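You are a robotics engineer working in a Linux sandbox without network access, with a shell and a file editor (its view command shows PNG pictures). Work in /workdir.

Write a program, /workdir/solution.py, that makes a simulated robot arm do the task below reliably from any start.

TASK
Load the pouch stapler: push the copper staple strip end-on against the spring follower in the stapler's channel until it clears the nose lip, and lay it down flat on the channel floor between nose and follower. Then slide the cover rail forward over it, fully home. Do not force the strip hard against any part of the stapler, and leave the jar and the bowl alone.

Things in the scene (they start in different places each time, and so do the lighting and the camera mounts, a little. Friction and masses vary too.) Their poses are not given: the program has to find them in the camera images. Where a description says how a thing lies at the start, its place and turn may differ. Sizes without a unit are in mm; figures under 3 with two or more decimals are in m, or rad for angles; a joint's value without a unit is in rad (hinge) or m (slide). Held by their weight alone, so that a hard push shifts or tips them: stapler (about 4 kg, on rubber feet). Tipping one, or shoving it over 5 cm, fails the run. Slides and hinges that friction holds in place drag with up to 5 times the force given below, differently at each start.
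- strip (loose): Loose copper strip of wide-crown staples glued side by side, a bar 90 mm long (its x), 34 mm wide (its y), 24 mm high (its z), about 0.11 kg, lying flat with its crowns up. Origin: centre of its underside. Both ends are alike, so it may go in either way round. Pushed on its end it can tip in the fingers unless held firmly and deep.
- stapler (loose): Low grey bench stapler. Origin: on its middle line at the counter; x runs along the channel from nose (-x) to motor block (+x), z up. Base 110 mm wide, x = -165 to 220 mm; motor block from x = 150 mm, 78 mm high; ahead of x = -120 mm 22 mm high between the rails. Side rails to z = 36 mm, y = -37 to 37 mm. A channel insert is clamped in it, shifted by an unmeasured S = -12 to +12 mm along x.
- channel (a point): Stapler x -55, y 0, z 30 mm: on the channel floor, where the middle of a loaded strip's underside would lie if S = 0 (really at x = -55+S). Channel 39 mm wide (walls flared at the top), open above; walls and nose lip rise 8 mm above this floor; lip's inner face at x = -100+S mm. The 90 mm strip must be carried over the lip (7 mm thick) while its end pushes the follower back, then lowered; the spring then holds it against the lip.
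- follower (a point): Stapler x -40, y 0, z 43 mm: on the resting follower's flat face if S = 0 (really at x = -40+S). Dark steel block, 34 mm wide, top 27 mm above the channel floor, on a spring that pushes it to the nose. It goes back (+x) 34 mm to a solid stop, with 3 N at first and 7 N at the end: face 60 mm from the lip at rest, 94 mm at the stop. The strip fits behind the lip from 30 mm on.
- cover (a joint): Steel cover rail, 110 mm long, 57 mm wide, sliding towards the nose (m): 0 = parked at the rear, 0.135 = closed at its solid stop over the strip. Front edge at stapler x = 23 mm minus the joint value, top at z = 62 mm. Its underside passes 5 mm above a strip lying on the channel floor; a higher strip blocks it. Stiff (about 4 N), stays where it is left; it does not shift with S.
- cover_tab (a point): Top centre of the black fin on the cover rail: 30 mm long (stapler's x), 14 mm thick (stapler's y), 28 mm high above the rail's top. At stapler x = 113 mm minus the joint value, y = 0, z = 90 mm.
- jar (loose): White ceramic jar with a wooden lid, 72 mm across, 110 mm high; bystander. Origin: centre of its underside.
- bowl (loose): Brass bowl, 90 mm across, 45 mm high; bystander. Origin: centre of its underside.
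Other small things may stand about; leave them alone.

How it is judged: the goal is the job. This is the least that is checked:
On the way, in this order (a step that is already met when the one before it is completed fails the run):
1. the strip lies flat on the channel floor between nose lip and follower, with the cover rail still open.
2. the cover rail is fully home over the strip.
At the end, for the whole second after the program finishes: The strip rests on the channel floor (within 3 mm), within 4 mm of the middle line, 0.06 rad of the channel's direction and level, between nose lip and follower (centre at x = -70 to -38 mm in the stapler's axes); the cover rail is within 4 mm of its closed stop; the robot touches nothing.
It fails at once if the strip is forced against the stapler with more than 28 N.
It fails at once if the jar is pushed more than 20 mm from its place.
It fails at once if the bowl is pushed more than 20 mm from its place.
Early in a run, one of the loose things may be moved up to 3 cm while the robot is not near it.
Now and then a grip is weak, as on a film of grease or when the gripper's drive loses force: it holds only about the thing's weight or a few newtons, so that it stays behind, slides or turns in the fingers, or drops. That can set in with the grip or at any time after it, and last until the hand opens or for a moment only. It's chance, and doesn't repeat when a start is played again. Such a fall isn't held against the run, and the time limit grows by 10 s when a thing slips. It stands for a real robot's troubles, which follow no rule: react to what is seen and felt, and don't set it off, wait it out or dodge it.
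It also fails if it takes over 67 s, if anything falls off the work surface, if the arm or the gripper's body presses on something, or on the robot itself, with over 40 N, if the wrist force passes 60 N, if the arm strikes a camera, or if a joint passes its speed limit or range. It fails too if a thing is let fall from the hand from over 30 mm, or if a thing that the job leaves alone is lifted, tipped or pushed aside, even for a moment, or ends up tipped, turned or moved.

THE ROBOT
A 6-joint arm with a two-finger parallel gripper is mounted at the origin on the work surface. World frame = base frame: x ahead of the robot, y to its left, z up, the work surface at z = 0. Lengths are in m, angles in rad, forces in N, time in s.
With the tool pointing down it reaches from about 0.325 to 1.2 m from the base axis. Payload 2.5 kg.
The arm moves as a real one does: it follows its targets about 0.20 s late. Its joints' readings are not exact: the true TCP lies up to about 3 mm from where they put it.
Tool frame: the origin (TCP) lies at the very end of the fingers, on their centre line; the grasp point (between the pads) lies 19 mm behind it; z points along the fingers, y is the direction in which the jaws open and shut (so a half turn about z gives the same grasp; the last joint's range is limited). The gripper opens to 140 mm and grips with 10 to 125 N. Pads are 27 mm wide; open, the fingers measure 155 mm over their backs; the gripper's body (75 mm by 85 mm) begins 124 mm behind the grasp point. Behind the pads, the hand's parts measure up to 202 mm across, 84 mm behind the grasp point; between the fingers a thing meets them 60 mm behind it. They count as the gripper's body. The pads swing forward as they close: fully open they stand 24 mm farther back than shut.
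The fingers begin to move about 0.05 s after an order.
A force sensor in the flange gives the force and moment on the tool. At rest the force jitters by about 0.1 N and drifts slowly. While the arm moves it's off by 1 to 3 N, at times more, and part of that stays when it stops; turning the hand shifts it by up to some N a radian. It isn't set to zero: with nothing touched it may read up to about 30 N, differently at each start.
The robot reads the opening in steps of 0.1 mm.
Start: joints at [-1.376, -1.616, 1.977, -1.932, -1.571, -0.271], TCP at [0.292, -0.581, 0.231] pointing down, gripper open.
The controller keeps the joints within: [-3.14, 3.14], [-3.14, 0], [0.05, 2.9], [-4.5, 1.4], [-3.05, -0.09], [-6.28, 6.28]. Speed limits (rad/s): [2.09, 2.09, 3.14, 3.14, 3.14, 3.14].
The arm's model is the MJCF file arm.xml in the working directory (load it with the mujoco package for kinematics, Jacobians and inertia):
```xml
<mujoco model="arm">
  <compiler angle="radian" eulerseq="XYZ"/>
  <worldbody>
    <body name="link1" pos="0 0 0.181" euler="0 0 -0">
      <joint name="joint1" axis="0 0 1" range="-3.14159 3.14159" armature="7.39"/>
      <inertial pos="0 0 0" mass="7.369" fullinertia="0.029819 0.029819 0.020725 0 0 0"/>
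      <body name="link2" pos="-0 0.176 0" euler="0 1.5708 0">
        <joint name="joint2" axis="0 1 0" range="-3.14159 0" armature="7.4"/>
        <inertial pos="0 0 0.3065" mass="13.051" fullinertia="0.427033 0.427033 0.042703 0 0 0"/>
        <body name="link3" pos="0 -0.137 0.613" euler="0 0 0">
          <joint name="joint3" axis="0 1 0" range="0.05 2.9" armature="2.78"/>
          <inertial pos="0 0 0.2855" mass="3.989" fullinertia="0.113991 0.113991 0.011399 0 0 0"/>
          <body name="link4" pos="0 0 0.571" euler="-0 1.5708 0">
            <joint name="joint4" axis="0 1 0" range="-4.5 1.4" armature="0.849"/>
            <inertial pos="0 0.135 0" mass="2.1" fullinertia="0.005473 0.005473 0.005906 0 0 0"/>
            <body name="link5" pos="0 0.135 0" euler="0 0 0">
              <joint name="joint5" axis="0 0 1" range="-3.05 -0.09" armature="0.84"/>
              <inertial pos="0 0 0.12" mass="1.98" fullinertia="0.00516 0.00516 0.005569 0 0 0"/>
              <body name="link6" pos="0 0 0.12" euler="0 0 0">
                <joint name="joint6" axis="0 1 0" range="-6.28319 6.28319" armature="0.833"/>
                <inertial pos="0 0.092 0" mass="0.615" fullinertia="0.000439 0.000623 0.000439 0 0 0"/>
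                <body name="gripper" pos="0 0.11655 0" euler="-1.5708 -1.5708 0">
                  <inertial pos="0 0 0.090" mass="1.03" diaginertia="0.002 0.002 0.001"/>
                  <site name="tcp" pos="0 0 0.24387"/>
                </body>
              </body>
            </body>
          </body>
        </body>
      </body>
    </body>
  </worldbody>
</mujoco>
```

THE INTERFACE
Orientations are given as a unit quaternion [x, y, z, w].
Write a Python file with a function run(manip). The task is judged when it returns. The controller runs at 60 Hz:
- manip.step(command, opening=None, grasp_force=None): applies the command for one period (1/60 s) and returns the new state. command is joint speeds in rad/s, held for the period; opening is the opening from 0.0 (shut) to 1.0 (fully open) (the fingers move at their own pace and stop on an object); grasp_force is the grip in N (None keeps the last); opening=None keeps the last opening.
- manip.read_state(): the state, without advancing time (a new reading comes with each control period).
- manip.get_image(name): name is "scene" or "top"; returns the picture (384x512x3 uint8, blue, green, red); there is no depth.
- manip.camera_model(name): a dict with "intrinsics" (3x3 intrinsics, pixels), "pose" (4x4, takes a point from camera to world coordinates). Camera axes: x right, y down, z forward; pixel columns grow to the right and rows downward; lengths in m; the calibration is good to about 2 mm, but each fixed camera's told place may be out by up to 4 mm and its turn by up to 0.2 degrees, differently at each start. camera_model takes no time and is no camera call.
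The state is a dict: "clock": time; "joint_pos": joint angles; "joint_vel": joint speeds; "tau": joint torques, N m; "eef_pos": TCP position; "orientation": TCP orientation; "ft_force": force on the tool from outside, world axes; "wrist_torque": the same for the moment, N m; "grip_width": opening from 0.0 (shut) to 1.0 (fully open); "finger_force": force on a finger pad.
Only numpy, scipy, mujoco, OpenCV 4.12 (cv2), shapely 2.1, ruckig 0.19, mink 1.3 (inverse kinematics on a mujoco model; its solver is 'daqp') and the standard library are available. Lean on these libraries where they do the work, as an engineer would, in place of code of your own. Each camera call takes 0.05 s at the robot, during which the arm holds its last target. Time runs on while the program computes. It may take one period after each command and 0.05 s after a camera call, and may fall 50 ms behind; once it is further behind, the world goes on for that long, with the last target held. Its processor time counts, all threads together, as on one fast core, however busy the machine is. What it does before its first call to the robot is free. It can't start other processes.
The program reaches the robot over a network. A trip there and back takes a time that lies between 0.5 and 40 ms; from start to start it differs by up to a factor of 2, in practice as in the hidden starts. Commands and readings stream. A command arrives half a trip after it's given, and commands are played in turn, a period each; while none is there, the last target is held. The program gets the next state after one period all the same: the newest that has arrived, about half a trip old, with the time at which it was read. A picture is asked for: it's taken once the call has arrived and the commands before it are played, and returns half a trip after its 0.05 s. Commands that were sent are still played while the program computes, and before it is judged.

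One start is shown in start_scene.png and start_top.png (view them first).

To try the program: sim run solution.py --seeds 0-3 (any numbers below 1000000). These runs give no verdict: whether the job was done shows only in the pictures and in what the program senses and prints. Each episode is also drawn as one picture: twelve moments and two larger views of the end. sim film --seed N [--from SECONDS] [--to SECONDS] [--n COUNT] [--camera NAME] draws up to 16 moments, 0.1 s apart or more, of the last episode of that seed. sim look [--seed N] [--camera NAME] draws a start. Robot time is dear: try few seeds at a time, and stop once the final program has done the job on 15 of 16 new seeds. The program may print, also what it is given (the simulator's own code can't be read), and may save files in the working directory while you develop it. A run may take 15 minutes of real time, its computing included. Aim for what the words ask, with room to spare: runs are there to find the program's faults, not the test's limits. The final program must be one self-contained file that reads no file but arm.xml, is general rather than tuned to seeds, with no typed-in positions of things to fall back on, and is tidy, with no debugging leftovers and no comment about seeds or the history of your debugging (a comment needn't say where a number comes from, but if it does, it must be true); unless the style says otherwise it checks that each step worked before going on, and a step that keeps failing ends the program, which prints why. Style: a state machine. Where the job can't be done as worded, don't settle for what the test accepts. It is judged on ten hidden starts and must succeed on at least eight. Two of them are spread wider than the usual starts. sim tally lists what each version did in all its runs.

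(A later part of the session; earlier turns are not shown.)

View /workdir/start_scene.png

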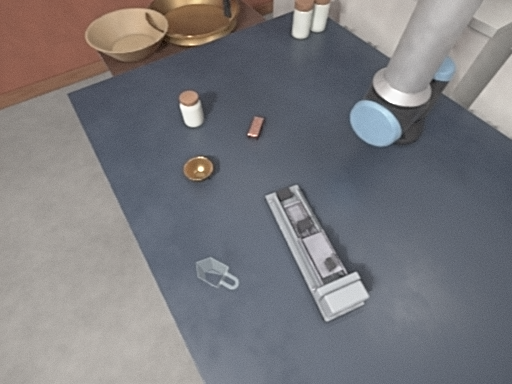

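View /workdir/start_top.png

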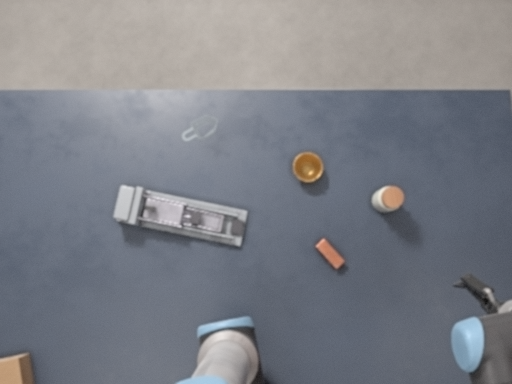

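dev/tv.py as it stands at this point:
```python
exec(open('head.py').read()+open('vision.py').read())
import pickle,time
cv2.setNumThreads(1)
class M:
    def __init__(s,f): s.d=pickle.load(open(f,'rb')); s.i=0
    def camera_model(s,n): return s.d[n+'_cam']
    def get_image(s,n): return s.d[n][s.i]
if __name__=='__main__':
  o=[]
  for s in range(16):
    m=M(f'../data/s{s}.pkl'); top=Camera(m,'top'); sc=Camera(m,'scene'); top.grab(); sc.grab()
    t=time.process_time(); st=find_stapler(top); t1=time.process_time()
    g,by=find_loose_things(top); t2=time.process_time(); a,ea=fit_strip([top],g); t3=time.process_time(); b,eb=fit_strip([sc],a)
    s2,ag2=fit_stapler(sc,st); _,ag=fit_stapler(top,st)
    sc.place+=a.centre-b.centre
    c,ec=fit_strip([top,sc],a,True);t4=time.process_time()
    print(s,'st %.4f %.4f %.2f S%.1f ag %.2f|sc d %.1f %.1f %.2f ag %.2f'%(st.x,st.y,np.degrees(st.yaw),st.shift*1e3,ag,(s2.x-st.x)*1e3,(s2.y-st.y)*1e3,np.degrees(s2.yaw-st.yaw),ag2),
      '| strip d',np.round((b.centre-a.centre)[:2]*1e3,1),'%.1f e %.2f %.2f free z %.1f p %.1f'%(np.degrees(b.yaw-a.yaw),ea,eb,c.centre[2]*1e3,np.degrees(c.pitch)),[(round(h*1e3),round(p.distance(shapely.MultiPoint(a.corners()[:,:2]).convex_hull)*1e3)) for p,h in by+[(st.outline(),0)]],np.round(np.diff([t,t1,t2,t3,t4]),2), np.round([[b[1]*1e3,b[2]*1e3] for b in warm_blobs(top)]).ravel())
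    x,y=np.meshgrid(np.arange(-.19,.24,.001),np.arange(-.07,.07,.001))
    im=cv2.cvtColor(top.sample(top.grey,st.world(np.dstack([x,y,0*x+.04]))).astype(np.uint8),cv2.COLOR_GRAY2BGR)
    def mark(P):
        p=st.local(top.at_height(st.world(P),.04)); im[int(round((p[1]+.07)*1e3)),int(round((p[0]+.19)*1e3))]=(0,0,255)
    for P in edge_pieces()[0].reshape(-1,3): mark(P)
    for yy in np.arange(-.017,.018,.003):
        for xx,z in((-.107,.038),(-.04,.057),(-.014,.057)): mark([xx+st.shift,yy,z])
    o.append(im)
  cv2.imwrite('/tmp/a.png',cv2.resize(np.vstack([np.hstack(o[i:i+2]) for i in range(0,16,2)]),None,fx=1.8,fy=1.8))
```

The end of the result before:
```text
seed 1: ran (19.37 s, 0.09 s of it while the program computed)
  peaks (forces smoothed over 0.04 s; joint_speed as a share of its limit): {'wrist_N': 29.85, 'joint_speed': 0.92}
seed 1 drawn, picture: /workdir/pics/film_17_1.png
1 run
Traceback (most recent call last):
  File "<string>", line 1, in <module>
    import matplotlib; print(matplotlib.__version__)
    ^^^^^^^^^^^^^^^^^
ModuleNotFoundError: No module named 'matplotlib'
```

```bash
cd /workdir/dev; cat > an1.py <<'E'
exec(open('head.py').read())
import pickle
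log,st=pickle.load(open('exp1.pkl','rb')); st=Stapler(*st); print(st)
np.set_printoptions(precision=2,suppress=True,linewidth=200)
f0=log[0][3]['ft_force']
for i,(tag,p,q,s) in enumerate(log):
    if i%(3 if tag in('touch','hold','pinch','hold3') else 8)==0:
        print(i,tag,'%.2f'%s['clock'],st.local(p[:3])*1e3,st.local(s['eef_pos'])*1e3,(s['ft_force']-f0)@st.axes,s['wrist_torque']@st.axes,'%.1f %.1f'%(s['grip_width']*140,s['finger_force']))
Q=np.array([l[2] for l in log]);A=np.array([l[3]['joint_pos'] for l in log])
best=[]
for dl in range(0,14):
  for t1 in np.arange(0.001,.2,.01):
   for t2 in np.arange(0.001,t1+.001,.01):
    x=Q[0].copy();y=x.copy();e=0
    for i in range(170):
        x+=(Q[max(i-dl,0)]-x)*(1-np.exp(-1/60/t1));y+=(x-y)*(1-np.exp(-1/60/t2));e+=((y-A[i])**2).sum()
    best.append((np.sqrt(e/170),dl,t1,t2))
print(sorted(best)[:5])
E
python an1.py
```

View /workdir/pics/film_17_1.png

```text
Stapler(x=np.float64(0.648113370788853), y=np.float64(0.24106616209256695), yaw=np.float64(2.003844866553442), shift=np.float64(-0.0045000000000000005))
0 travel 0.17 [-596.5   668.17  231.21] [-596.5   668.17  231.21] [0. 0. 0.] [-0.   -0.03  0.  ] 139.9 0.0
8 travel 0.30 [-592.48  663.42  230.49] [-596.41  668.02  231.2 ] [-0.29  0.41 -0.18] [ 0.04  0.01 -0.  ] 119.7 0.0
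16 travel 0.43 [-572.88  640.23  226.98] [-593.27  664.29  230.63] [-0.62  1.19 -0.07] [0.17 0.12 0.  ] 86.4 0.0
24 travel 0.57 [-531.64  591.47  219.59] [-579.1   647.09  228.12] [-1.55  0.6   1.59] [0.3  0.23 0.01] 53.1 0.0
32 travel 0.70 [-469.07  517.47  208.38] [-547.27  607.64  222.62] [-2.44  2.36 -1.49] [ 0.34  0.23 -0.02] 19.8 0.0
40 travel 0.83 [-390.16  424.15  194.25] [-495.88  542.98  213.58] [-1.73  2.9   0.81] [0.29 0.21 0.01] 0.0 0.0
48 travel 0.97 [-302.97  321.04  178.63] [-427.61  456.85  200.93] [-1.15 -0.06  0.31] [ 0.17  0.14 -0.01] 0.0 0.0
56 travel 1.10 [-216.99  219.36  163.23] [-348.43  358.62  185.87] [ 0.22  1.5  -0.54] [-0.01  0.02  0.  ] 0.0 0.0
64 travel 1.23 [-141.5   130.09  149.7 ] [-265.9   259.41  171.13] [ 1.34 -0.65 -0.43] [-0.13 -0.1  -0.02] 0.0 0.0
72 travel 1.37 [-83.95  62.03 139.4 ] [-187.65  168.76  157.94] [ 1.18 -3.    1.72] [-0.24 -0.17  0.  ] 0.0 0.0
80 travel 1.50 [-48.32  19.89 133.01] [-121.25   94.76  146.65] [ 1.56 -2.05 -0.88] [-0.33 -0.28  0.  ] 0.0 0.0
88 travel 1.63 [-33.46   2.32 130.35] [-73.27  43.24 137.97] [ 3.14 -1.85 -0.94] [-0.35 -0.31  0.01] 0.0 0.0
96 down 1.77 [-31.5    0.   129.99] [-46.22  15.07 132.79] [ 2.   -1.15 -0.53] [-0.28 -0.27 -0.01] 0.0 0.0
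104 down 1.90 [-31.5    0.   123.38] [-35.64   4.26 130.58] [-0.1  -1.25  0.72] [-0.12 -0.12  0.01] 0.0 0.0
112 down 2.03 [-31.5    0.   101.33] [-32.67   0.84 125.32] [ 0.58 -1.01  1.5 ] [-0.06 -0.04  0.01] 0.0 0.0
120 down 2.17 [-31.5    0.    76.91] [-31.9   -0.09 109.23] [ 0.67 -0.55 -0.42] [-0.02 -0.06 -0.01] 0.0 0.0
128 down 2.30 [-31.5    0.    66.33] [-31.65  -0.13  87.71] [ 0.46 -0.98 -0.34] [-0.03 -0.01 -0.  ] 0.0 0.0
136 w 2.43 [-31.5   0.   66. ] [-31.47   0.2   73.  ] [ 0.3   0.49 -0.65] [-0.02 -0.03  0.  ] 0.0 0.0
144 w 2.57 [-31.5   0.   66. ] [-31.45   0.16  67.82] [ 0.47 -0.04 -0.6 ] [-0.04 -0.03 -0.  ] 0.0 0.0
152 w 2.70 [-31.5   0.   66. ] [-31.48   0.06  66.46] [0.57 0.01 0.02] [-0.03 -0.03  0.01] 0.0 0.0
160 w 2.83 [-31.5   0.   66. ] [-31.49   0.02  66.12] [ 0.87 -0.18 -0.4 ] [-0.03 -0.05  0.  ] 0.0 0.0
168 w 2.97 [-31.5   0.   66. ] [-31.49   0.01  66.03] [ 0.77  0.09 -0.18] [-0.02 -0.03 -0.  ] 0.0 0.0
176 w 3.10 [-31.5   0.   66. ] [-31.49   0.    66.01] [0.94 0.29 0.09] [-0.02 -0.04 -0.01] 0.0 0.0
180 touch 3.17 [-31.5    0.    65.87] [-31.49   0.    66.01] [ 0.67  0.29 -0.13] [-0.03 -0.03 -0.  ] 0.0 0.0
183 touch 3.22 [-31.5    0.    65.47] [-31.49   0.    66.  ] [ 0.79 -0.05  0.03] [-0.03 -0.03 -0.01] 0.0 0.0
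186 touch 3.27 [-31.5    0.    65.07] [-31.5   -0.01  65.96] [ 0.76  0.07 -0.17] [-0.03 -0.03 -0.01] 0.0 0.0
189 touch 3.32 [-31.5    0.    64.67] [-31.5   -0.02  65.81] [ 0.92  0.19 -0.04] [-0.03 -0.03 -0.01] 0.0 0.0
192 touch 3.37 [-31.5    0.    64.27] [-31.5   -0.02  65.58] [1.01 0.33 0.14] [-0.03 -0.04 -0.01] 0.0 0.0
195 touch 3.42 [-31.5    0.    63.87] [-31.5   -0.02  65.28] [ 1.   -0.19  0.31] [-0.02 -0.03 -0.01] 0.0 0.0
198 touch 3.47 [-31.5    0.    63.47] [-31.5   -0.01  64.94] [0.63 0.05 0.37] [-0.03 -0.02 -0.01] 0.0 0.0
201 touch 3.52 [-31.5    0.    63.07] [-31.5   -0.01  64.57] [ 1.   -0.13 -0.03] [-0.03 -0.03  0.  ] 0.0 0.0
204 touch 3.57 [-31.5    0.    62.67] [-31.5   -0.    64.19] [ 0.76 -0.36 -0.5 ] [-0.03 -0.03  0.01] 0.0 0.0
207 touch 3.62 [-31.5    0.    62.27] [-31.49  -0.    63.81] [ 0.65 -0.89 -0.45] [-0.03 -0.03  0.01] 0.0 0.0
210 touch 3.67 [-31.5    0.    61.87] [-31.5   -0.    63.42] [ 0.84 -0.4  -0.24] [-0.03 -0.02  0.01] 0.0 0.0
213 touch 3.72 [-31.5    0.    61.47] [-31.5   -0.01  63.03] [ 0.57 -0.34 -0.47] [-0.03 -0.03  0.  ] 0.0 0.0
216 touch 3.77 [-31.5    0.    61.07] [-31.49   0.    62.62] [ 1.23 -0.55 -1.09] [-0.04 -0.04  0.01] 0.0 0.0
219 touch 3.82 [-31.5    0.    60.67] [-31.5    0.    62.22] [ 0.89 -0.97 -1.02] [-0.04 -0.04  0.  ] 0.0 0.0
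222 touch 3.87 [-31.5    0.    60.27] [-31.49   0.    61.83] [ 1.18 -0.37 -0.86] [-0.04 -0.04  0.01] 0.0 0.0
225 touch 3.92 [-31.5    0.    59.87] [-31.49  -0.    61.43] [ 1.23 -0.36 -0.24] [-0.03 -0.03  0.01] 0.0 0.0
228 touch 3.97 [-31.5    0.    59.47] [-31.5   -0.    61.03] [ 0.72 -0.58 -0.22] [-0.03 -0.04  0.01] 0.0 0.0
231 touch 4.02 [-31.5    0.    59.07] [-31.49   0.    60.63] [ 0.95 -0.11 -0.09] [-0.02 -0.03  0.  ] 0.0 0.0
234 touch 4.07 [-31.5    0.    58.67] [-31.5   -0.    60.23] [ 1.09 -0.69 -0.13] [-0.03 -0.04  0.  ] 0.0 0.0
237 touch 4.12 [-31.5    0.    58.27] [-31.49  -0.    59.83] [ 0.84 -0.49 -0.23] [-0.02 -0.04  0.  ] 0.0 0.0
240 touch 4.17 [-31.5    0.    57.87] [-31.5    0.    59.43] [ 0.97 -0.1  -0.43] [-0.03 -0.03  0.  ] 0.0 0.0
243 touch 4.22 [-31.5    0.    57.47] [-31.53  -0.05  59.08] [0.65 1.61 5.6 ] [ 0.54 -0.11 -0.  ] 0.0 3.0
246 hold 4.27 [-31.5    0.    57.47] [-31.59  -0.19  58.93] [ 1.96  5.13 12.61] [ 1.88 -0.48 -0.  ] 0.0 6.5
249 hold 4.32 [-31.5    0.    57.47] [-31.65  -0.3   58.83] [ 2.8   7.88 18.16] [ 2.91 -0.77  0.  ] 0.0 9.2
252 hold 4.37 [-31.5    0.    57.47] [-31.68  -0.38  58.77] [ 3.39 10.07 21.56] [ 3.6  -0.95 -0.01] 0.0 10.9
255 hold 4.42 [-31.5    0.    57.47] [-31.7   -0.42  58.73] [ 3.63 11.11 23.59] [ 4.02 -1.05 -0.01] 0.0 11.9
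258 hold 4.47 [-31.5    0.    57.47] [-31.71  -0.44  58.7 ] [ 4.06 11.92 24.35] [ 4.27 -1.12 -0.01] 0.0 12.5
261 hold 4.52 [-31.5    0.    57.47] [-31.71  -0.46  58.69] [ 3.87 12.24 25.17] [ 4.42 -1.15 -0.  ] 0.0 12.8
264 hold 4.57 [-31.5    0.    57.47] [-31.72  -0.47  58.69] [ 4.18 12.6  25.45] [ 4.51 -1.17 -0.01] 0.0 13.0
267 hold 4.62 [-31.5    0.    57.47] [-31.72  -0.48  58.68] [ 3.99 12.82 25.75] [ 4.56 -1.19 -0.01] 0.0 13.2
270 hold 4.67 [-31.5    0.    57.47] [-31.73  -0.48  58.68] [ 4.02 13.08 26.05] [ 4.6  -1.2  -0.01] 0.0 13.2
273 hold 4.72 [-31.5    0.    57.47] [-31.72  -0.48  58.67] [ 4.31 12.97 25.98] [ 4.61 -1.2  -0.01] 0.0 13.3
276 hold 4.77 [-31.5    0.    57.47] [-31.73  -0.49  58.68] [ 4.56 12.82 25.98] [ 4.63 -1.2  -0.01] 0.0 13.3
279 hold 4.82 [-31.5    0.    57.47] [-31.73  -0.48  58.67] [ 4.4  12.76 26.01] [ 4.63 -1.21 -0.01] 0.0 13.3
282 hold 4.87 [-31.5    0.    57.47] [-31.72  -0.48  58.68] [ 3.94 12.83 26.09] [ 4.64 -1.21 -0.02] 0.0 13.3
285 hold 4.92 [-31.5    0.    57.47] [-31.72  -0.48  58.67] [ 4.06 12.81 25.98] [ 4.63 -1.21 -0.01] 0.0 13.3
288 hold 4.97 [-31.5    0.    57.47] [-31.73  -0.49  58.67] [ 4.21 13.2  26.  ] [ 4.64 -1.21 -0.  ] 0.0 13.3
291 hold 5.02 [-31.5    0.    57.47] [-31.73  -0.48  58.67] [ 4.23 13.06 26.11] [ 4.64 -1.21 -0.01] 0.0 13.3
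296 up 5.10 [-31.5    0.    58.28] [-31.72  -0.48  58.67] [ 4.39 12.91 25.69] [ 4.63 -1.2  -0.01] 0.0 13.3
304 up 5.23 [-31.5    0.    64.71] [-31.59  -0.22  59.09] [2.85 4.36 6.44] [ 1.68 -0.54 -0.03] 0.0 3.4
312 up 5.37 [-31.5   0.   69.8] [-31.47   0.07  62.5 ] [ 0.34 -0.04  0.17] [-0.03 -0.03 -0.  ] 0.0 0.0
320 open 5.50 [-31.5   0.   70. ] [-31.52  -0.09  67.31] [-0.35  0.22  0.18] [-0.03 -0.03  0.  ] 4.0 0.0
328 open 5.63 [-31.5   0.   70. ] [-31.52  -0.07  69.29] [ 0.3  -0.07  0.1 ] [-0.03 -0.02 -0.01] 36.9 0.0
336 open 5.77 [-31.5   0.   70. ] [-31.5   -0.03  69.82] [0.39 0.53 0.01] [-0.02 -0.03 -0.01] 63.8 0.0
344 open 5.90 [-31.5   0.   70. ] [-31.5   -0.01  69.96] [0.21 0.28 0.1 ] [-0.03 -0.03 -0.01] 64.0 0.0
352 open 6.03 [-31.5   0.   70. ] [-31.49   0.    69.99] [0.08 0.62 0.14] [-0.03 -0.02 -0.01] 64.0 0.0
360 open 6.17 [-31.5   0.   70. ] [-31.5  -0.   70. ] [ 0.05  0.66 -0.05] [-0.02 -0.03 -0.01] 64.0 0.0
368 down2 6.30 [-31.5    0.    69.48] [-31.49  -0.    70.  ] [ 0.11  0.41 -0.01] [-0.02 -0.03 -0.01] 64.0 0.0
376 down2 6.43 [-31.5    0.    63.94] [-31.51  -0.06  69.49] [ 0.74 -0.16  0.59] [-0.02 -0.02 -0.01] 64.0 0.0
384 down2 6.57 [-31.5    0.    54.32] [-31.55  -0.15  65.73] [ 0.61 -0.91  0.45] [-0.03 -0.02  0.02] 64.0 0.0
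392 down2 6.70 [-31.5    0.    47.29] [-31.53  -0.1   58.16] [-0.31  1.12  0.82] [-0.02 -0.02 -0.  ] 64.0 0.0
400 w 6.83 [-31.5   0.   46. ] [-31.48   0.06  50.86] [ 0.8  -0.46 -0.81] [-0.02 -0.02  0.01] 64.0 0.0
408 w 6.97 [-31.5   0.   46. ] [-31.46   0.1   47.36] [ 0.14 -1.05  0.59] [-0.03 -0.02  0.02] 64.0 0.0
416 w 7.10 [-31.5   0.   46. ] [-31.48   0.04  46.34] [-0.44 -0.71  0.2 ] [-0.03 -0.02  0.02] 64.0 0.0
424 w 7.23 [-31.5   0.   46. ] [-31.49   0.01  46.09] [-0.5  -0.55  0.37] [-0.02 -0.02  0.01] 64.0 0.0
432 w 7.37 [-31.5   0.   46. ] [-31.5    0.    46.03] [-0.28 -0.32  0.59] [-0.02 -0.01  0.01] 64.0 0.0
440 w 7.50 [-31.5   0.   46. ] [-31.5   -0.    46.01] [-0.14 -0.41  0.63] [-0.02 -0.01  0.01] 64.0 0.0
444 pinch 7.57 [-31.5   0.   46. ] [-31.5    0.    46.01] [-0.12 -0.16  0.45] [-0.02 -0.01  0.  ] 64.0 0.0
447 pinch 7.62 [-31.5   0.   46. ] [-31.49   0.    46.01] [ 0.   -0.32  0.3 ] [-0.02 -0.01  0.01] 63.3 0.0
450 pinch 7.67 [-31.5   0.   46. ] [-31.49   0.01  46.  ] [-0.38 -0.37  0.49] [-0.04 -0.02  0.01] 62.2 0.0
453 pinch 7.72 [-31.5   0.   46. ] [-31.5  -0.   46. ] [-0.3  -0.41  0.7 ] [-0.03 -0.02  0.01] 61.3 0.0
456 pinch 7.77 [-31.5   0.   46. ] [-31.5   0.   46. ] [-0.23 -0.39  0.49] [-0.03 -0.02  0.01] 60.2 0.0
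459 pinch 7.82 [-31.5   0.   46. ] [-31.49  -0.    46.  ] [-0.38 -0.34  0.73] [-0.02 -0.02  0.01] 59.3 0.0
462 pinch 7.87 [-31.5   0.   46. ] [-31.5   0.   46. ] [-0.32 -0.37  0.71] [-0.02 -0.02  0.01] 58.3 0.0
465 pinch 7.92 [-31.5   0.   46. ] [-31.49  -0.    46.01] [-0.29 -0.22  0.43] [-0.02 -0.02  0.01] 57.2 0.0
468 pinch 7.97 [-31.5   0.   46. ] [-31.49  -0.    46.  ] [-0.51 -0.58  0.53] [-0.03 -0.01  0.01] 56.3 0.0
471 pinch 8.02 [-31.5   0.   46. ] [-31.49  -0.    46.01] [-0.38 -0.36  0.77] [-0.03 -0.01  0.01] 55.2 0.0
474 pinch 8.07 [-31.5   0.   46. ] [-31.49  -0.    46.01] [-0.25 -0.56  0.45] [-0.03 -0.01  0.01] 54.3 0.0
477 pinch 8.12 [-31.5   0.   46. ] [-31.49   0.    46.  ] [-0.34 -0.17  0.76] [-0.03 -0.01  0.01] 53.3 0.0
480 pinch 8.17 [-31.5   0.   46. ] [-31.5   0.   46. ] [-0.26 -0.42  0.52] [-0.03 -0.02  0.01] 52.2 0.0
483 pinch 8.22 [-31.5   0.   46. ] [-31.49  -0.    46.01] [-0.22 -0.47  0.34] [-0.03 -0.02  0.01] 51.3 0.0
486 pinch 8.27 [-31.5   0.   46. ] [-31.49   0.    46.  ] [-0.39 -0.37  0.21] [-0.03 -0.01  0.01] 50.2 0.0
489 pinch 8.32 [-31.5   0.   46. ] [-31.49   0.    46.  ] [-0.32 -0.17  0.44] [-0.02 -0.02  0.01] 49.3 0.0
492 pinch 8.37 [-31.5   0.   46. ] [-31.5   0.   46. ] [-0.3  -0.18  0.8 ] [-0.03 -0.01  0.02] 48.3 0.0
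495 pinch 8.42 [-31.5   0.   46. ] [-31.49   0.    46.  ] [-0.41 -0.39  0.68] [-0.02 -0.01  0.01] 47.2 0.0
498 pinch 8.47 [-31.5   0.   46. ] [-31.49   0.    46.01] [-0.51 -0.43  0.59] [-0.03 -0.01  0.01] 46.3 0.0
501 pinch 8.52 [-31.5   0.   46. ] [-31.49   0.    46.  ] [-0.28 -0.14  0.75] [-0.03 -0.01  0.  ] 45.2 0.0
504 pinch 8.57 [-31.5   0.   46. ] [-31.5    0.01  46.  ] [-0.29 -0.17  0.53] [-0.02 -0.02  0.02] 44.3 0.0
507 pinch 8.62 [-31.5   0.   46. ] [-31.5   0.   46. ] [-0.36 -0.24  0.65] [-0.03 -0.01  0.01] 43.3 0.0
510 pinch 8.67 [-31.5   0.   46. ] [-31.49   0.    46.  ] [-0.11 -0.27  0.69] [-0.03 -0.02  0.01] 42.2 0.0
513 pinch 8.72 [-31.5   0.   46. ] [-31.49  -0.    46.  ] [-0.23 -0.32  0.46] [-0.02 -0.01  0.01] 41.3 0.0
516 pinch 8.77 [-31.5   0.   46. ] [-31.49   0.    46.  ] [-0.62 -0.45  0.74] [-0.02 -0.01  0.01] 40.2 0.0
519 pinch 8.82 [-31.5   0.   46. ] [-31.5   -0.    46.01] [-0.47 -0.11  0.79] [-0.03 -0.01  0.  ] 39.3 0.0
522 pinch 8.87 [-31.5   0.   46. ] [-31.49  -0.    46.01] [-0.25 -0.24  0.79] [-0.02 -0.01  0.02] 38.3 0.0
525 pinch 8.92 [-31.5   0.   46. ] [-31.5   0.   46. ] [-0.18 -0.25  0.51] [-0.03 -0.01  0.01] 37.2 0.0
528 pinch 8.97 [-31.5   0.   46. ] [-31.49   0.    46.  ] [-0.41 -0.44  0.75] [-0.02 -0.    0.01] 36.3 0.0
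531 pinch 9.02 [-31.5   0.   46. ] [-31.49   0.    46.01] [-0.3  -0.45  0.56] [-0.03 -0.01  0.01] 35.2 0.0
534 pinch 9.07 [-31.5   0.   46. ] [-31.5   0.   46. ] [-0.2   0.98  1.77] [ 0.46  0.03 -0.  ] 34.3 0.7
537 pinch 9.12 [-31.5   0.   46. ] [-31.53   0.1   46.02] [-0.27  3.29  5.93] [ 1.26 -0.14 -0.01] 33.6 8.6
540 pinch 9.17 [-31.5   0.   46. ] [-31.52   0.1   46.06] [-0.46  3.22  4.44] [ 1.12 -0.1  -0.02] 33.4 9.6
543 pinch 9.22 [-31.5   0.   46. ] [-31.51   0.1   46.06] [-0.4   2.76  4.45] [ 1.09 -0.08 -0.02] 33.4 9.6
546 pinch 9.27 [-31.5   0.   46. ] [-31.52   0.1   46.06] [-0.33  2.53  4.43] [ 1.09 -0.09 -0.01] 33.4 9.6
549 pinch 9.32 [-31.5   0.   46. ] [-31.51   0.1   46.06] [-0.16  2.89  4.28] [ 1.08 -0.08 -0.01] 33.4 9.6
552 hold2 9.37 [-31.5   0.   46. ] [-31.52   0.1   46.06] [-0.51  2.62  4.5 ] [ 1.07 -0.09 -0.01] 33.4 9.6
560 hold2 9.50 [-31.5   0.   46. ] [-31.52   0.1   46.06] [-0.2   2.69  4.33] [ 1.09 -0.08 -0.01] 33.4 9.6
568 hold2 9.63 [-31.5   0.   46. ] [-31.52   0.1   46.07] [-0.31  2.42  4.13] [ 1.08 -0.08 -0.01] 33.4 9.6
576 hold2 9.77 [-31.5   0.   46. ] [-31.52   0.1   46.06] [-0.48  2.65  4.52] [ 1.08 -0.08 -0.01] 33.4 9.6
584 open2 9.90 [-31.5   0.   46. ] [-31.5    0.09  46.04] [-0.61 -0.34  0.77] [-0.07  0.01  0.  ] 37.5 0.0
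592 open2 10.03 [-31.5   0.   46. ] [-31.5   -0.    46.02] [-0.51 -0.15  0.68] [-0.02 -0.01  0.01] 63.8 0.0
600 open2 10.17 [-31.5   0.   46. ] [-31.49  -0.01  46.01] [-0.49 -0.08  0.94] [-0.02 -0.01  0.01] 64.0 0.0
608 open2 10.30 [-31.5   0.   46. ] [-31.49   0.    46.  ] [-0.48 -0.01  0.68] [-0.02 -0.01  0.01] 64.0 0.0
616 up 10.43 [-31.5    0.    50.68] [-31.49   0.02  46.05] [-0.54 -0.26  0.85] [-0.04 -0.01  0.  ] 64.0 0.0
624 up 10.57 [-31.5   0.   73. ] [-31.4    0.28  49.67] [ 0.19 -0.23 -2.02] [-0.03 -0.03  0.01] 64.0 0.0
632 up 10.70 [-31.5    0.    95.32] [-31.45   0.18  65.  ] [ 0.   -0.05 -0.59] [-0.03 -0.04  0.01] 64.0 0.0
640 close 10.83 [-31.5   0.  100. ] [-31.63  -0.35  84.98] [ 1.29 -0.51  0.89] [-0.04 -0.03  0.02] 64.0 0.0
648 close 10.97 [-31.5   0.  100. ] [-31.63  -0.41  95.76] [ 0.44 -0.4   0.72] [-0.03 -0.04  0.  ] 43.8 0.0
656 close 11.10 [-31.5   0.  100. ] [-31.55  -0.16  98.91] [ 0.33 -0.54 -0.28] [-0.04 -0.04  0.01] 10.5 0.0
664 close 11.23 [-31.5   0.  100. ] [-31.52  -0.08  99.75] [-0.24 -0.17 -0.41] [-0.03 -0.03  0.  ] 0.0 0.0
672 close 11.37 [-31.5   0.  100. ] [-31.5   -0.01  99.93] [-0.28 -0.5  -0.6 ] [-0.03 -0.03  0.01] 0.0 0.0
680 m 11.50 [-34.27   0.   100.  ] [-31.52  -0.    99.98] [-0.25 -0.45 -0.63] [-0.04 -0.04  0.  ] 0.0 0.0
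688 m 11.63 [-56.34   0.   100.  ] [-34.27   0.02 100.  ] [ 1.46  0.32 -0.37] [-0.02 -0.23  0.  ] 0.0 0.0
696 m 11.77 [-73.81   0.   100.  ] [-48.69  -0.1  100.02] [ 0.79 -0.53 -0.09] [-0.03 -0.07  0.01] 0.0 0.0
704 m 11.90 [-74.5    0.    98.08] [-65.06  -0.16 100.02] [-0.49 -0.43  0.69] [-0.02  0.13  0.  ] 0.0 0.0
712 m 12.03 [-74.5    0.    79.67] [-71.97  -0.27  98.15] [-1.12 -0.53  1.43] [-0.03  0.04  0.  ] 0.0 0.0
720 m 12.17 [-74.5    0.    54.81] [-74.01  -0.5   85.83] [ 0.49 -0.73  0.17] [-0.03 -0.02  0.02] 0.0 0.0
728 m 12.30 [-74.5    0.    46.02] [-74.43  -0.24  65.46] [-0.33 -0.87  0.88] [-0.02  0.01  0.01] 0.0 0.0
736 w 12.43 [-74.5   0.   46. ] [-74.38   0.21  51.89] [-0.45  0.6   0.54] [-0.01 -0.01 -0.01] 0.0 0.0
744 w 12.57 [-74.5   0.   46. ] [-74.43   0.14  47.52] [ 0.36 -0.41  1.05] [-0.02 -0.01  0.01] 0.0 0.0
752 w 12.70 [-74.5   0.   46. ] [-74.48   0.05  46.38] [ 0.9  -0.15  1.48] [-0.02  0.   -0.01] 0.0 0.0
760 w 12.83 [-74.5   0.   46. ] [-74.49   0.02  46.1 ] [0.72 0.05 0.99] [-0.02 -0.02 -0.  ] 0.0 0.0
768 push 12.97 [-73.75  -0.    46.  ] [-74.49   0.    46.03] [ 0.83 -0.15  1.02] [-0.01 -0.01  0.  ] 0.0 0.0
776 push 13.10 [-71.75  -0.    46.  ] [-73.95  -0.01  46.01] [ 0.59 -0.1   0.95] [-0.02  0.01 -0.  ] 0.0 0.0
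784 push 13.23 [-69.75  -0.    46.  ] [-72.48  -0.    46.01] [ 0.32 -0.04  0.88] [-0.03 -0.01 -0.  ] 0.0 0.0
792 push 13.37 [-67.75  -0.    46.  ] [-70.62   0.    46.  ] [-0.08 -0.78  0.89] [-0.03 -0.02  0.01] 0.0 0.0
800 push 13.50 [-65.75  -0.    46.  ] [-68.65   0.    46.  ] [ 0.25 -0.44  0.99] [-0.02 -0.01  0.01] 0.0 0.0
808 push 13.63 [-63.75  -0.    46.  ] [-66.66   0.    46.  ] [-0.51 -0.2  -0.15] [-0.03 -0.02  0.01] 0.0 0.0
816 push 13.77 [-61.75  -0.    46.  ] [-64.86  -0.02  46.05] [-3.69 -0.66 -1.41] [0.09 1.3  0.02] 0.0 1.8
824 push 13.90 [-59.75  -0.    46.  ] [-63.02  -0.02  46.06] [-3.47 -0.35 -1.57] [0.02 1.39 0.01] 0.0 2.0
832 push 14.03 [-57.75  -0.    46.  ] [-61.05  -0.02  46.06] [-3.96 -0.36 -1.34] [0.01 1.47 0.  ] 0.0 2.1
840 push 14.17 [-55.75  -0.    46.  ] [-59.07  -0.03  46.07] [-4.5  -0.61 -0.42] [-0.01  1.57  0.01] 0.0 2.2
848 push 14.30 [-53.75  -0.    46.  ] [-57.09  -0.03  46.07] [-4.65 -0.16 -1.31] [-0.03  1.64 -0.  ] 0.0 2.3
856 push 14.43 [-51.75  -0.    46.  ] [-55.11  -0.03  46.07] [-4.65  0.03 -1.95] [-0.04  1.71  0.  ] 0.0 2.4
864 push 14.57 [-49.75  -0.    46.  ] [-53.13  -0.04  46.07] [-4.79  0.08 -1.75] [-0.07  1.8   0.  ] -0.0 2.5
872 push 14.70 [-47.75  -0.    46.  ] [-51.15  -0.04  46.08] [-5.34 -1.01 -1.52] [-0.09  1.87  0.01] -0.0 2.6
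880 push 14.83 [-45.75  -0.    46.  ] [-49.17  -0.05  46.08] [-5.38 -0.81 -1.45] [-0.1   1.95  0.01] -0.0 2.7
888 push 14.97 [-43.75  -0.    46.  ] [-47.19  -0.05  46.08] [-5.62 -0.15 -1.37] [-0.11  2.03 -0.  ] -0.0 2.9
896 push 15.10 [-41.75  -0.    46.  ] [-45.21  -0.05  46.08] [-7.08  0.29 -1.31] [-0.13  2.12 -0.01] -0.0 3.0
904 push 15.23 [-39.75  -0.    46.  ] [-43.23  -0.06  46.09] [-6.29 -0.15 -2.12] [-0.14  2.18 -0.  ] -0.0 3.1
912 push 15.37 [-37.75  -0.    46.  ] [-41.25  -0.06  46.09] [-7.25 -0.62 -1.7 ] [-0.16  2.27  0.  ] -0.0 3.2
920 push 15.50 [-35.75  -0.    46.  ] [-39.27  -0.06  46.09] [-7.54 -0.88 -2.32] [-0.18  2.35  0.01] -0.0 3.3
928 push 15.63 [-33.75  -0.    46.  ] [-37.28  -0.08  46.1 ] [-7.45 -0.04 -2.87] [-0.19  2.41 -0.  ] -0.0 3.4
936 push 15.77 [-31.75  -0.    46.  ] [-35.31  -0.07  46.09] [-6.58 -0.71 -2.84] [-0.21  2.49 -0.01] -0.0 3.5
944 push 15.90 [-29.75  -0.    46.  ] [-33.33  -0.08  46.1 ] [-6.98 -0.14 -3.07] [-0.23  2.56 -0.01] -0.0 3.6
952 push 16.03 [-27.75  -0.    46.  ] [-31.35  -0.09  46.1 ] [-7.4   0.87 -2.25] [-0.24  2.66 -0.02] -0.0 3.7
957 hold3 16.12 [-27.25  -0.    46.  ] [-30.55  -0.12  46.2 ] [-17.45   0.86  -3.35] [0.03 6.06 0.  ] -0.0 8.5
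960 hold3 16.17 [-27.25  -0.    46.  ] [-30.33  -0.14  46.27] [-21.56   0.8   -4.15] [0.12 7.53 0.01] -0.0 10.5
963 hold3 16.22 [-27.25  -0.    46.  ] [-29.88  -0.13  46.25] [-18.26   0.72  -3.8 ] [-0.06  6.37  0.  ] -0.0 9.0
966 hold3 16.27 [-27.25  -0.    46.  ] [-29.51  -0.13  46.24] [-18.29   0.7   -3.85] [0.01 6.61 0.01] -0.0 9.3
969 hold3 16.32 [-27.25  -0.    46.  ] [-29.31  -0.13  46.24] [-18.38   0.21  -3.79] [0.   6.62 0.01] -0.0 9.3
972 hold3 16.37 [-27.25  -0.    46.  ] [-29.17  -0.13  46.24] [-18.93   0.66  -3.93] [-0.01  6.64  0.  ] -0.0 9.3
975 hold3 16.42 [-27.25  -0.    46.  ] [-29.09  -0.14  46.25] [-18.87   0.35  -4.04] [-0.01  6.65  0.  ] -0.0 9.3
978 hold3 16.47 [-27.25  -0.    46.  ] [-29.04  -0.13  46.25] [-18.93   0.47  -3.87] [-0.    6.66  0.01] -0.0 9.3
981 hold3 16.52 [-27.25  -0.    46.  ] [-29.01  -0.13  46.24] [-18.89   0.73  -4.08] [-0.    6.66  0.01] -0.0 9.3
984 hold3 16.57 [-27.25  -0.    46.  ] [-29.    -0.13  46.25] [-18.86   0.78  -3.91] [0.   6.67 0.01] -0.0 9.3
992 back 16.70 [-28.16  -0.    46.  ] [-29.01  -0.13  46.25] [-18.52   0.85  -3.89] [-0.    6.61  0.01] -0.0 9.3
1000 back 16.83 [-33.01  -0.    46.  ] [-29.42  -0.1   46.18] [-11.43   0.08  -3.78] [-0.19  4.09  0.  ] -0.0 5.7
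1008 back 16.97 [-42.25  -0.    46.  ] [-32.05  -0.07  46.07] [-4.95 -0.05 -1.12] [-0.29  1.77 -0.02] -0.0 2.6
1016 back 17.10 [-53.82  -0.    46.  ] [-39.19  -0.07  46.05] [-2.41 -0.62 -1.55] [-0.17  1.25 -0.  ] -0.0 1.8
1024 back 17.23 [-64.58  -0.    46.  ] [-49.19  -0.06  46.03] [-1.78 -0.34 -0.79] [-0.    0.76  0.  ] 0.0 1.1
1032 back 17.37 [-71.76  -0.    46.  ] [-59.63  -0.04  46.01] [-1.82 -0.39 -1.11] [0.12 0.44 0.02] 0.0 0.6
1040 back 17.50 [-74.37   0.    46.  ] [-67.81  -0.04  46.01] [-0.28 -0.54 -0.47] [-0.03  0.02  0.01] 0.0 0.0
1048 w 17.63 [-74.5   0.   46. ] [-72.33  -0.03  46.  ] [ 0.42 -0.21 -0.16] [-0.03  0.01  0.01] 0.0 0.0
1056 w 17.77 [-74.5   0.   46. ] [-73.91  -0.01  46.  ] [ 0.93 -0.1  -0.15] [-0.03 -0.01 -0.  ] 0.0 0.0
1064 w 17.90 [-74.5   0.   46. ] [-74.35   0.    46.  ] [ 1.12 -0.7  -0.09] [-0.03 -0.02  0.  ] 0.0 0.0
1072 w 18.03 [-74.5   0.   46. ] [-74.46  -0.    46.01] [ 1.03 -0.36  0.23] [-0.03 -0.03  0.  ] 0.0 0.0
[(np.float64(0.0017167082627823588), 3, np.float64(0.08099999999999999), np.float64(0.08099999999999999)), (np.float64(0.001753958712137343), 3, np.float64(0.09099999999999998), np.float64(0.071)), (np.float64(0.0021138711141053495), 3, np.float64(0.10099999999999998), np.float64(0.06099999999999999)), (np.float64(0.0026641918101790655), 5, np.float64(0.12099999999999998), np.float64(0.001)), (np.float64(0.0029902518818801247), 4, np.float64(0.10099999999999998), np.float64(0.040999999999999995))]
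```

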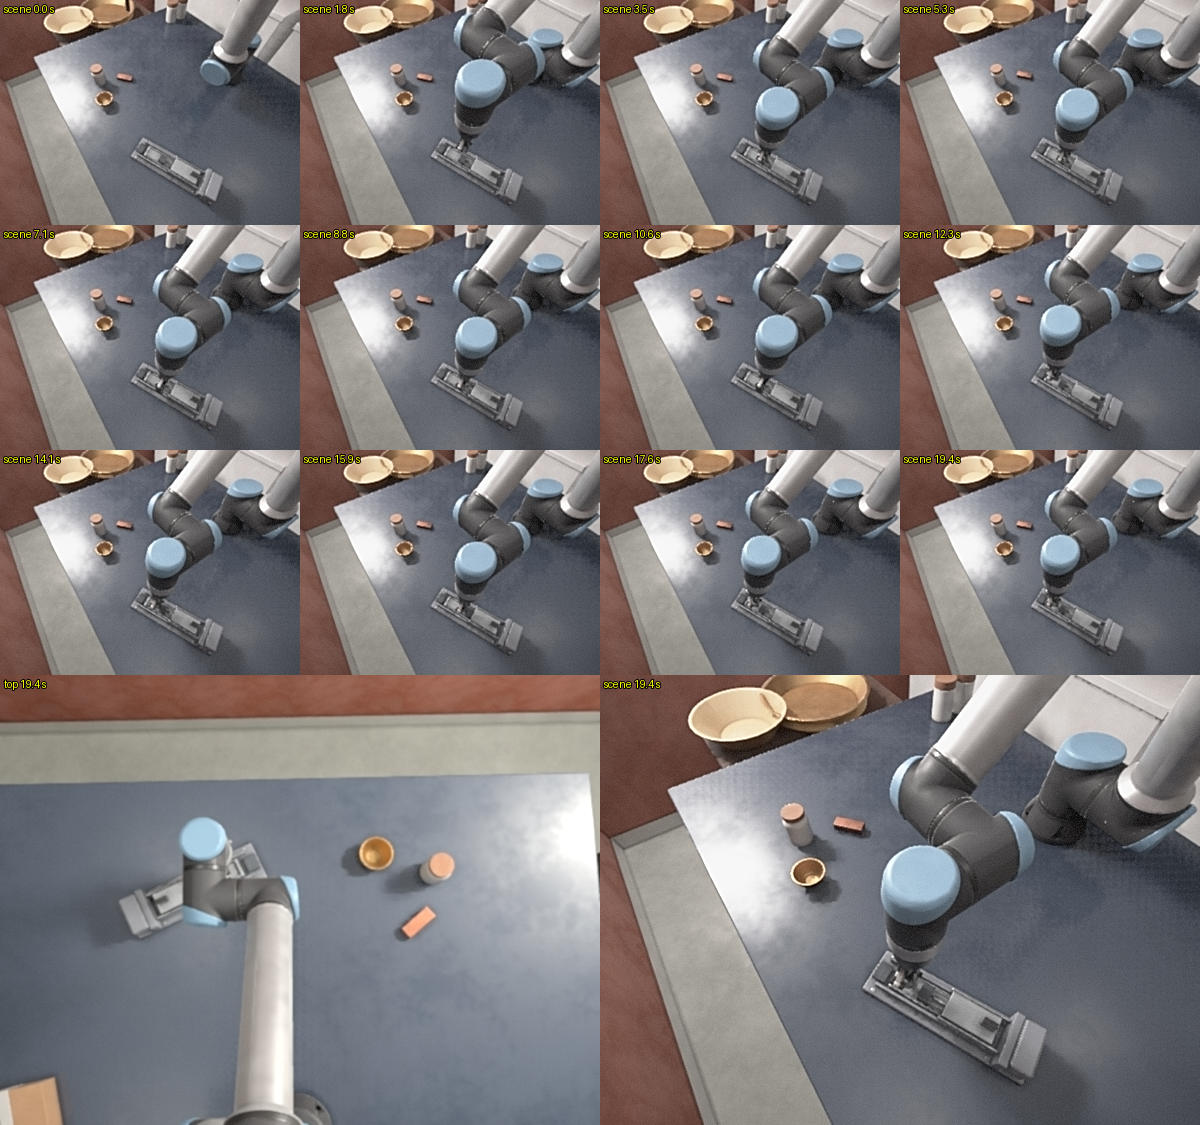

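```bash
cd /workdir/dev; cat > v2.py <<'E'
from tv import *
np.set_printoptions(precision=1,suppress=True,linewidth=200)
def edge(cam,st,p0,p1,n,reach=.008):
    a=np.linspace(-reach,reach,65);P=np.linspace(p0,p1,12)*MM;n=np.array([*n,0.])
    f=lambda o:cam.sample(cam.grey,st.world(P[:,None]+(a+o)[None,:,None]*n)).mean(0)
    d=f(-.002)-f(.002);pk=np.maximum(d-.7*d.max(),0);return pk@a/pk.sum()*1e3,d.max()
E={'rear':((212,-35,74),(212,35,74),(1,0)),'groove':((168,-35,78),(168,35,78),(1,0)),'wallfront':((150,-20,78),(150,20,78),(-1,0)),'nose':((-165,28,12),(-165,50,12),(-1,0)),'nose2':((-165,-28,12),(-165,-50,12),(-1,0)),'covf':((23,-21,62),(23,21,62),(-1,0)),'covr':((133,-12,62),(133,-24,62),(1,0)),
'l':((-150,55,12),(130,55,12),(0,1)),'r':((-150,-55,12),(130,-55,12),(0,-1)),'ml':((178,50,74),(205,50,74),(0,1)),'mr':((178,-50,74),(205,-50,74),(0,-1)),'finf':((98,-3,90),(98,3,90),(1,0))}
R={k:[] for k in E};Y=[]
for s in range(16):
    m=M(f'../data/s{s}.pkl'); top=Camera(m,'top');top.grab();st=find_stapler(top);Y.append(st.y)
    for k in E:R[k].append(edge(top,st,*E[k]))
o=np.argsort(Y)
for k in E: r=np.array(R[k])[o];print(k,r[:,0],'contrast',r[:,1].min().round(),np.median(r[:,1]).round())
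E
python v2.py
```

```text
rear [7.  3.7 3.  7.4 2.7 4.4 7.5 5.5 4.5 6.7 1.4 7.1 3.3 7.4 7.3 4.6] contrast 30.0 36.0
groove [ 2.1 -1.2 -3.5  3.1 -2.6 -1.1  3.4 -0.7 -1.1  1.4 -3.5  1.9 -2.1  2.4  2.4 -3.2] contrast 13.0 22.0
wallfront [-2.4  2.   6.8 -2.9  1.6  0.8 -3.5  5.   0.2 -1.9  2.   3.1  5.7  2.5 -2.7  2.5] contrast 25.0 40.0
nose [-4.8 -1.7 -0.7 -6.3 -1.1 -3.  -5.9 -2.4 -2.2 -4.4 -0.5 -5.6 -1.8 -6.  -6.1 -1. ] contrast 28.0 37.0
nose2 [-4.9 -2.  -0.3 -6.2 -1.3 -2.7 -6.3 -2.6 -2.1 -4.  -0.3 -5.5 -1.9 -5.4 -5.9 -0.8] contrast 33.0 38.0
covf [1.  1.1 1.5 1.1 1.1 1.4 2.4 1.5 0.8 2.4 0.5 2.5 0.8 0.9 1.2 2.6] contrast 24.0 36.0
covr [0.  0.1 0.9 0.  0.1 0.1 0.2 1.  0.1 0.2 0.7 0.6 0.6 0.6 0.1 0.5] contrast 37.0 65.0
l [ 0.9  0.6  0.6  0.4  0.   0.3  0.4  0.1  0.6 -0.2 -0.4  0.5  0.2  0.6  0.6 -0.8] contrast 23.0 28.0
r [ 0.7  0.4  0.4  0.6 -0.   0.3  0.3 -0.   0.5  0.2 -0.5  0.3 -0.1  0.6  0.5 -0.9] contrast 21.0 39.0
ml [-2.   1.1 -1.6  1.4 -0.4 -0.2  0.6 -1.5  6.  -1.3 -1.6 -2.2 -0.4  6.5  0.1 -2.3] contrast 25.0 37.0
mr [ 1.1  1.1  0.5  1.1  0.5  1.4  0.2 -0.1  0.8  0.3  0.3  0.7  1.6  0.9  0.7  0.3] contrast 27.0 43.0
finf [-2.7 -1.4 -0.5 -3.  -4.1 -3.8 -4.9 -0.8 -2.4 -4.8 -3.3 -0.3 -3.  -3.8 -5.9 -1.2] contrast 26.0 35.0
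```

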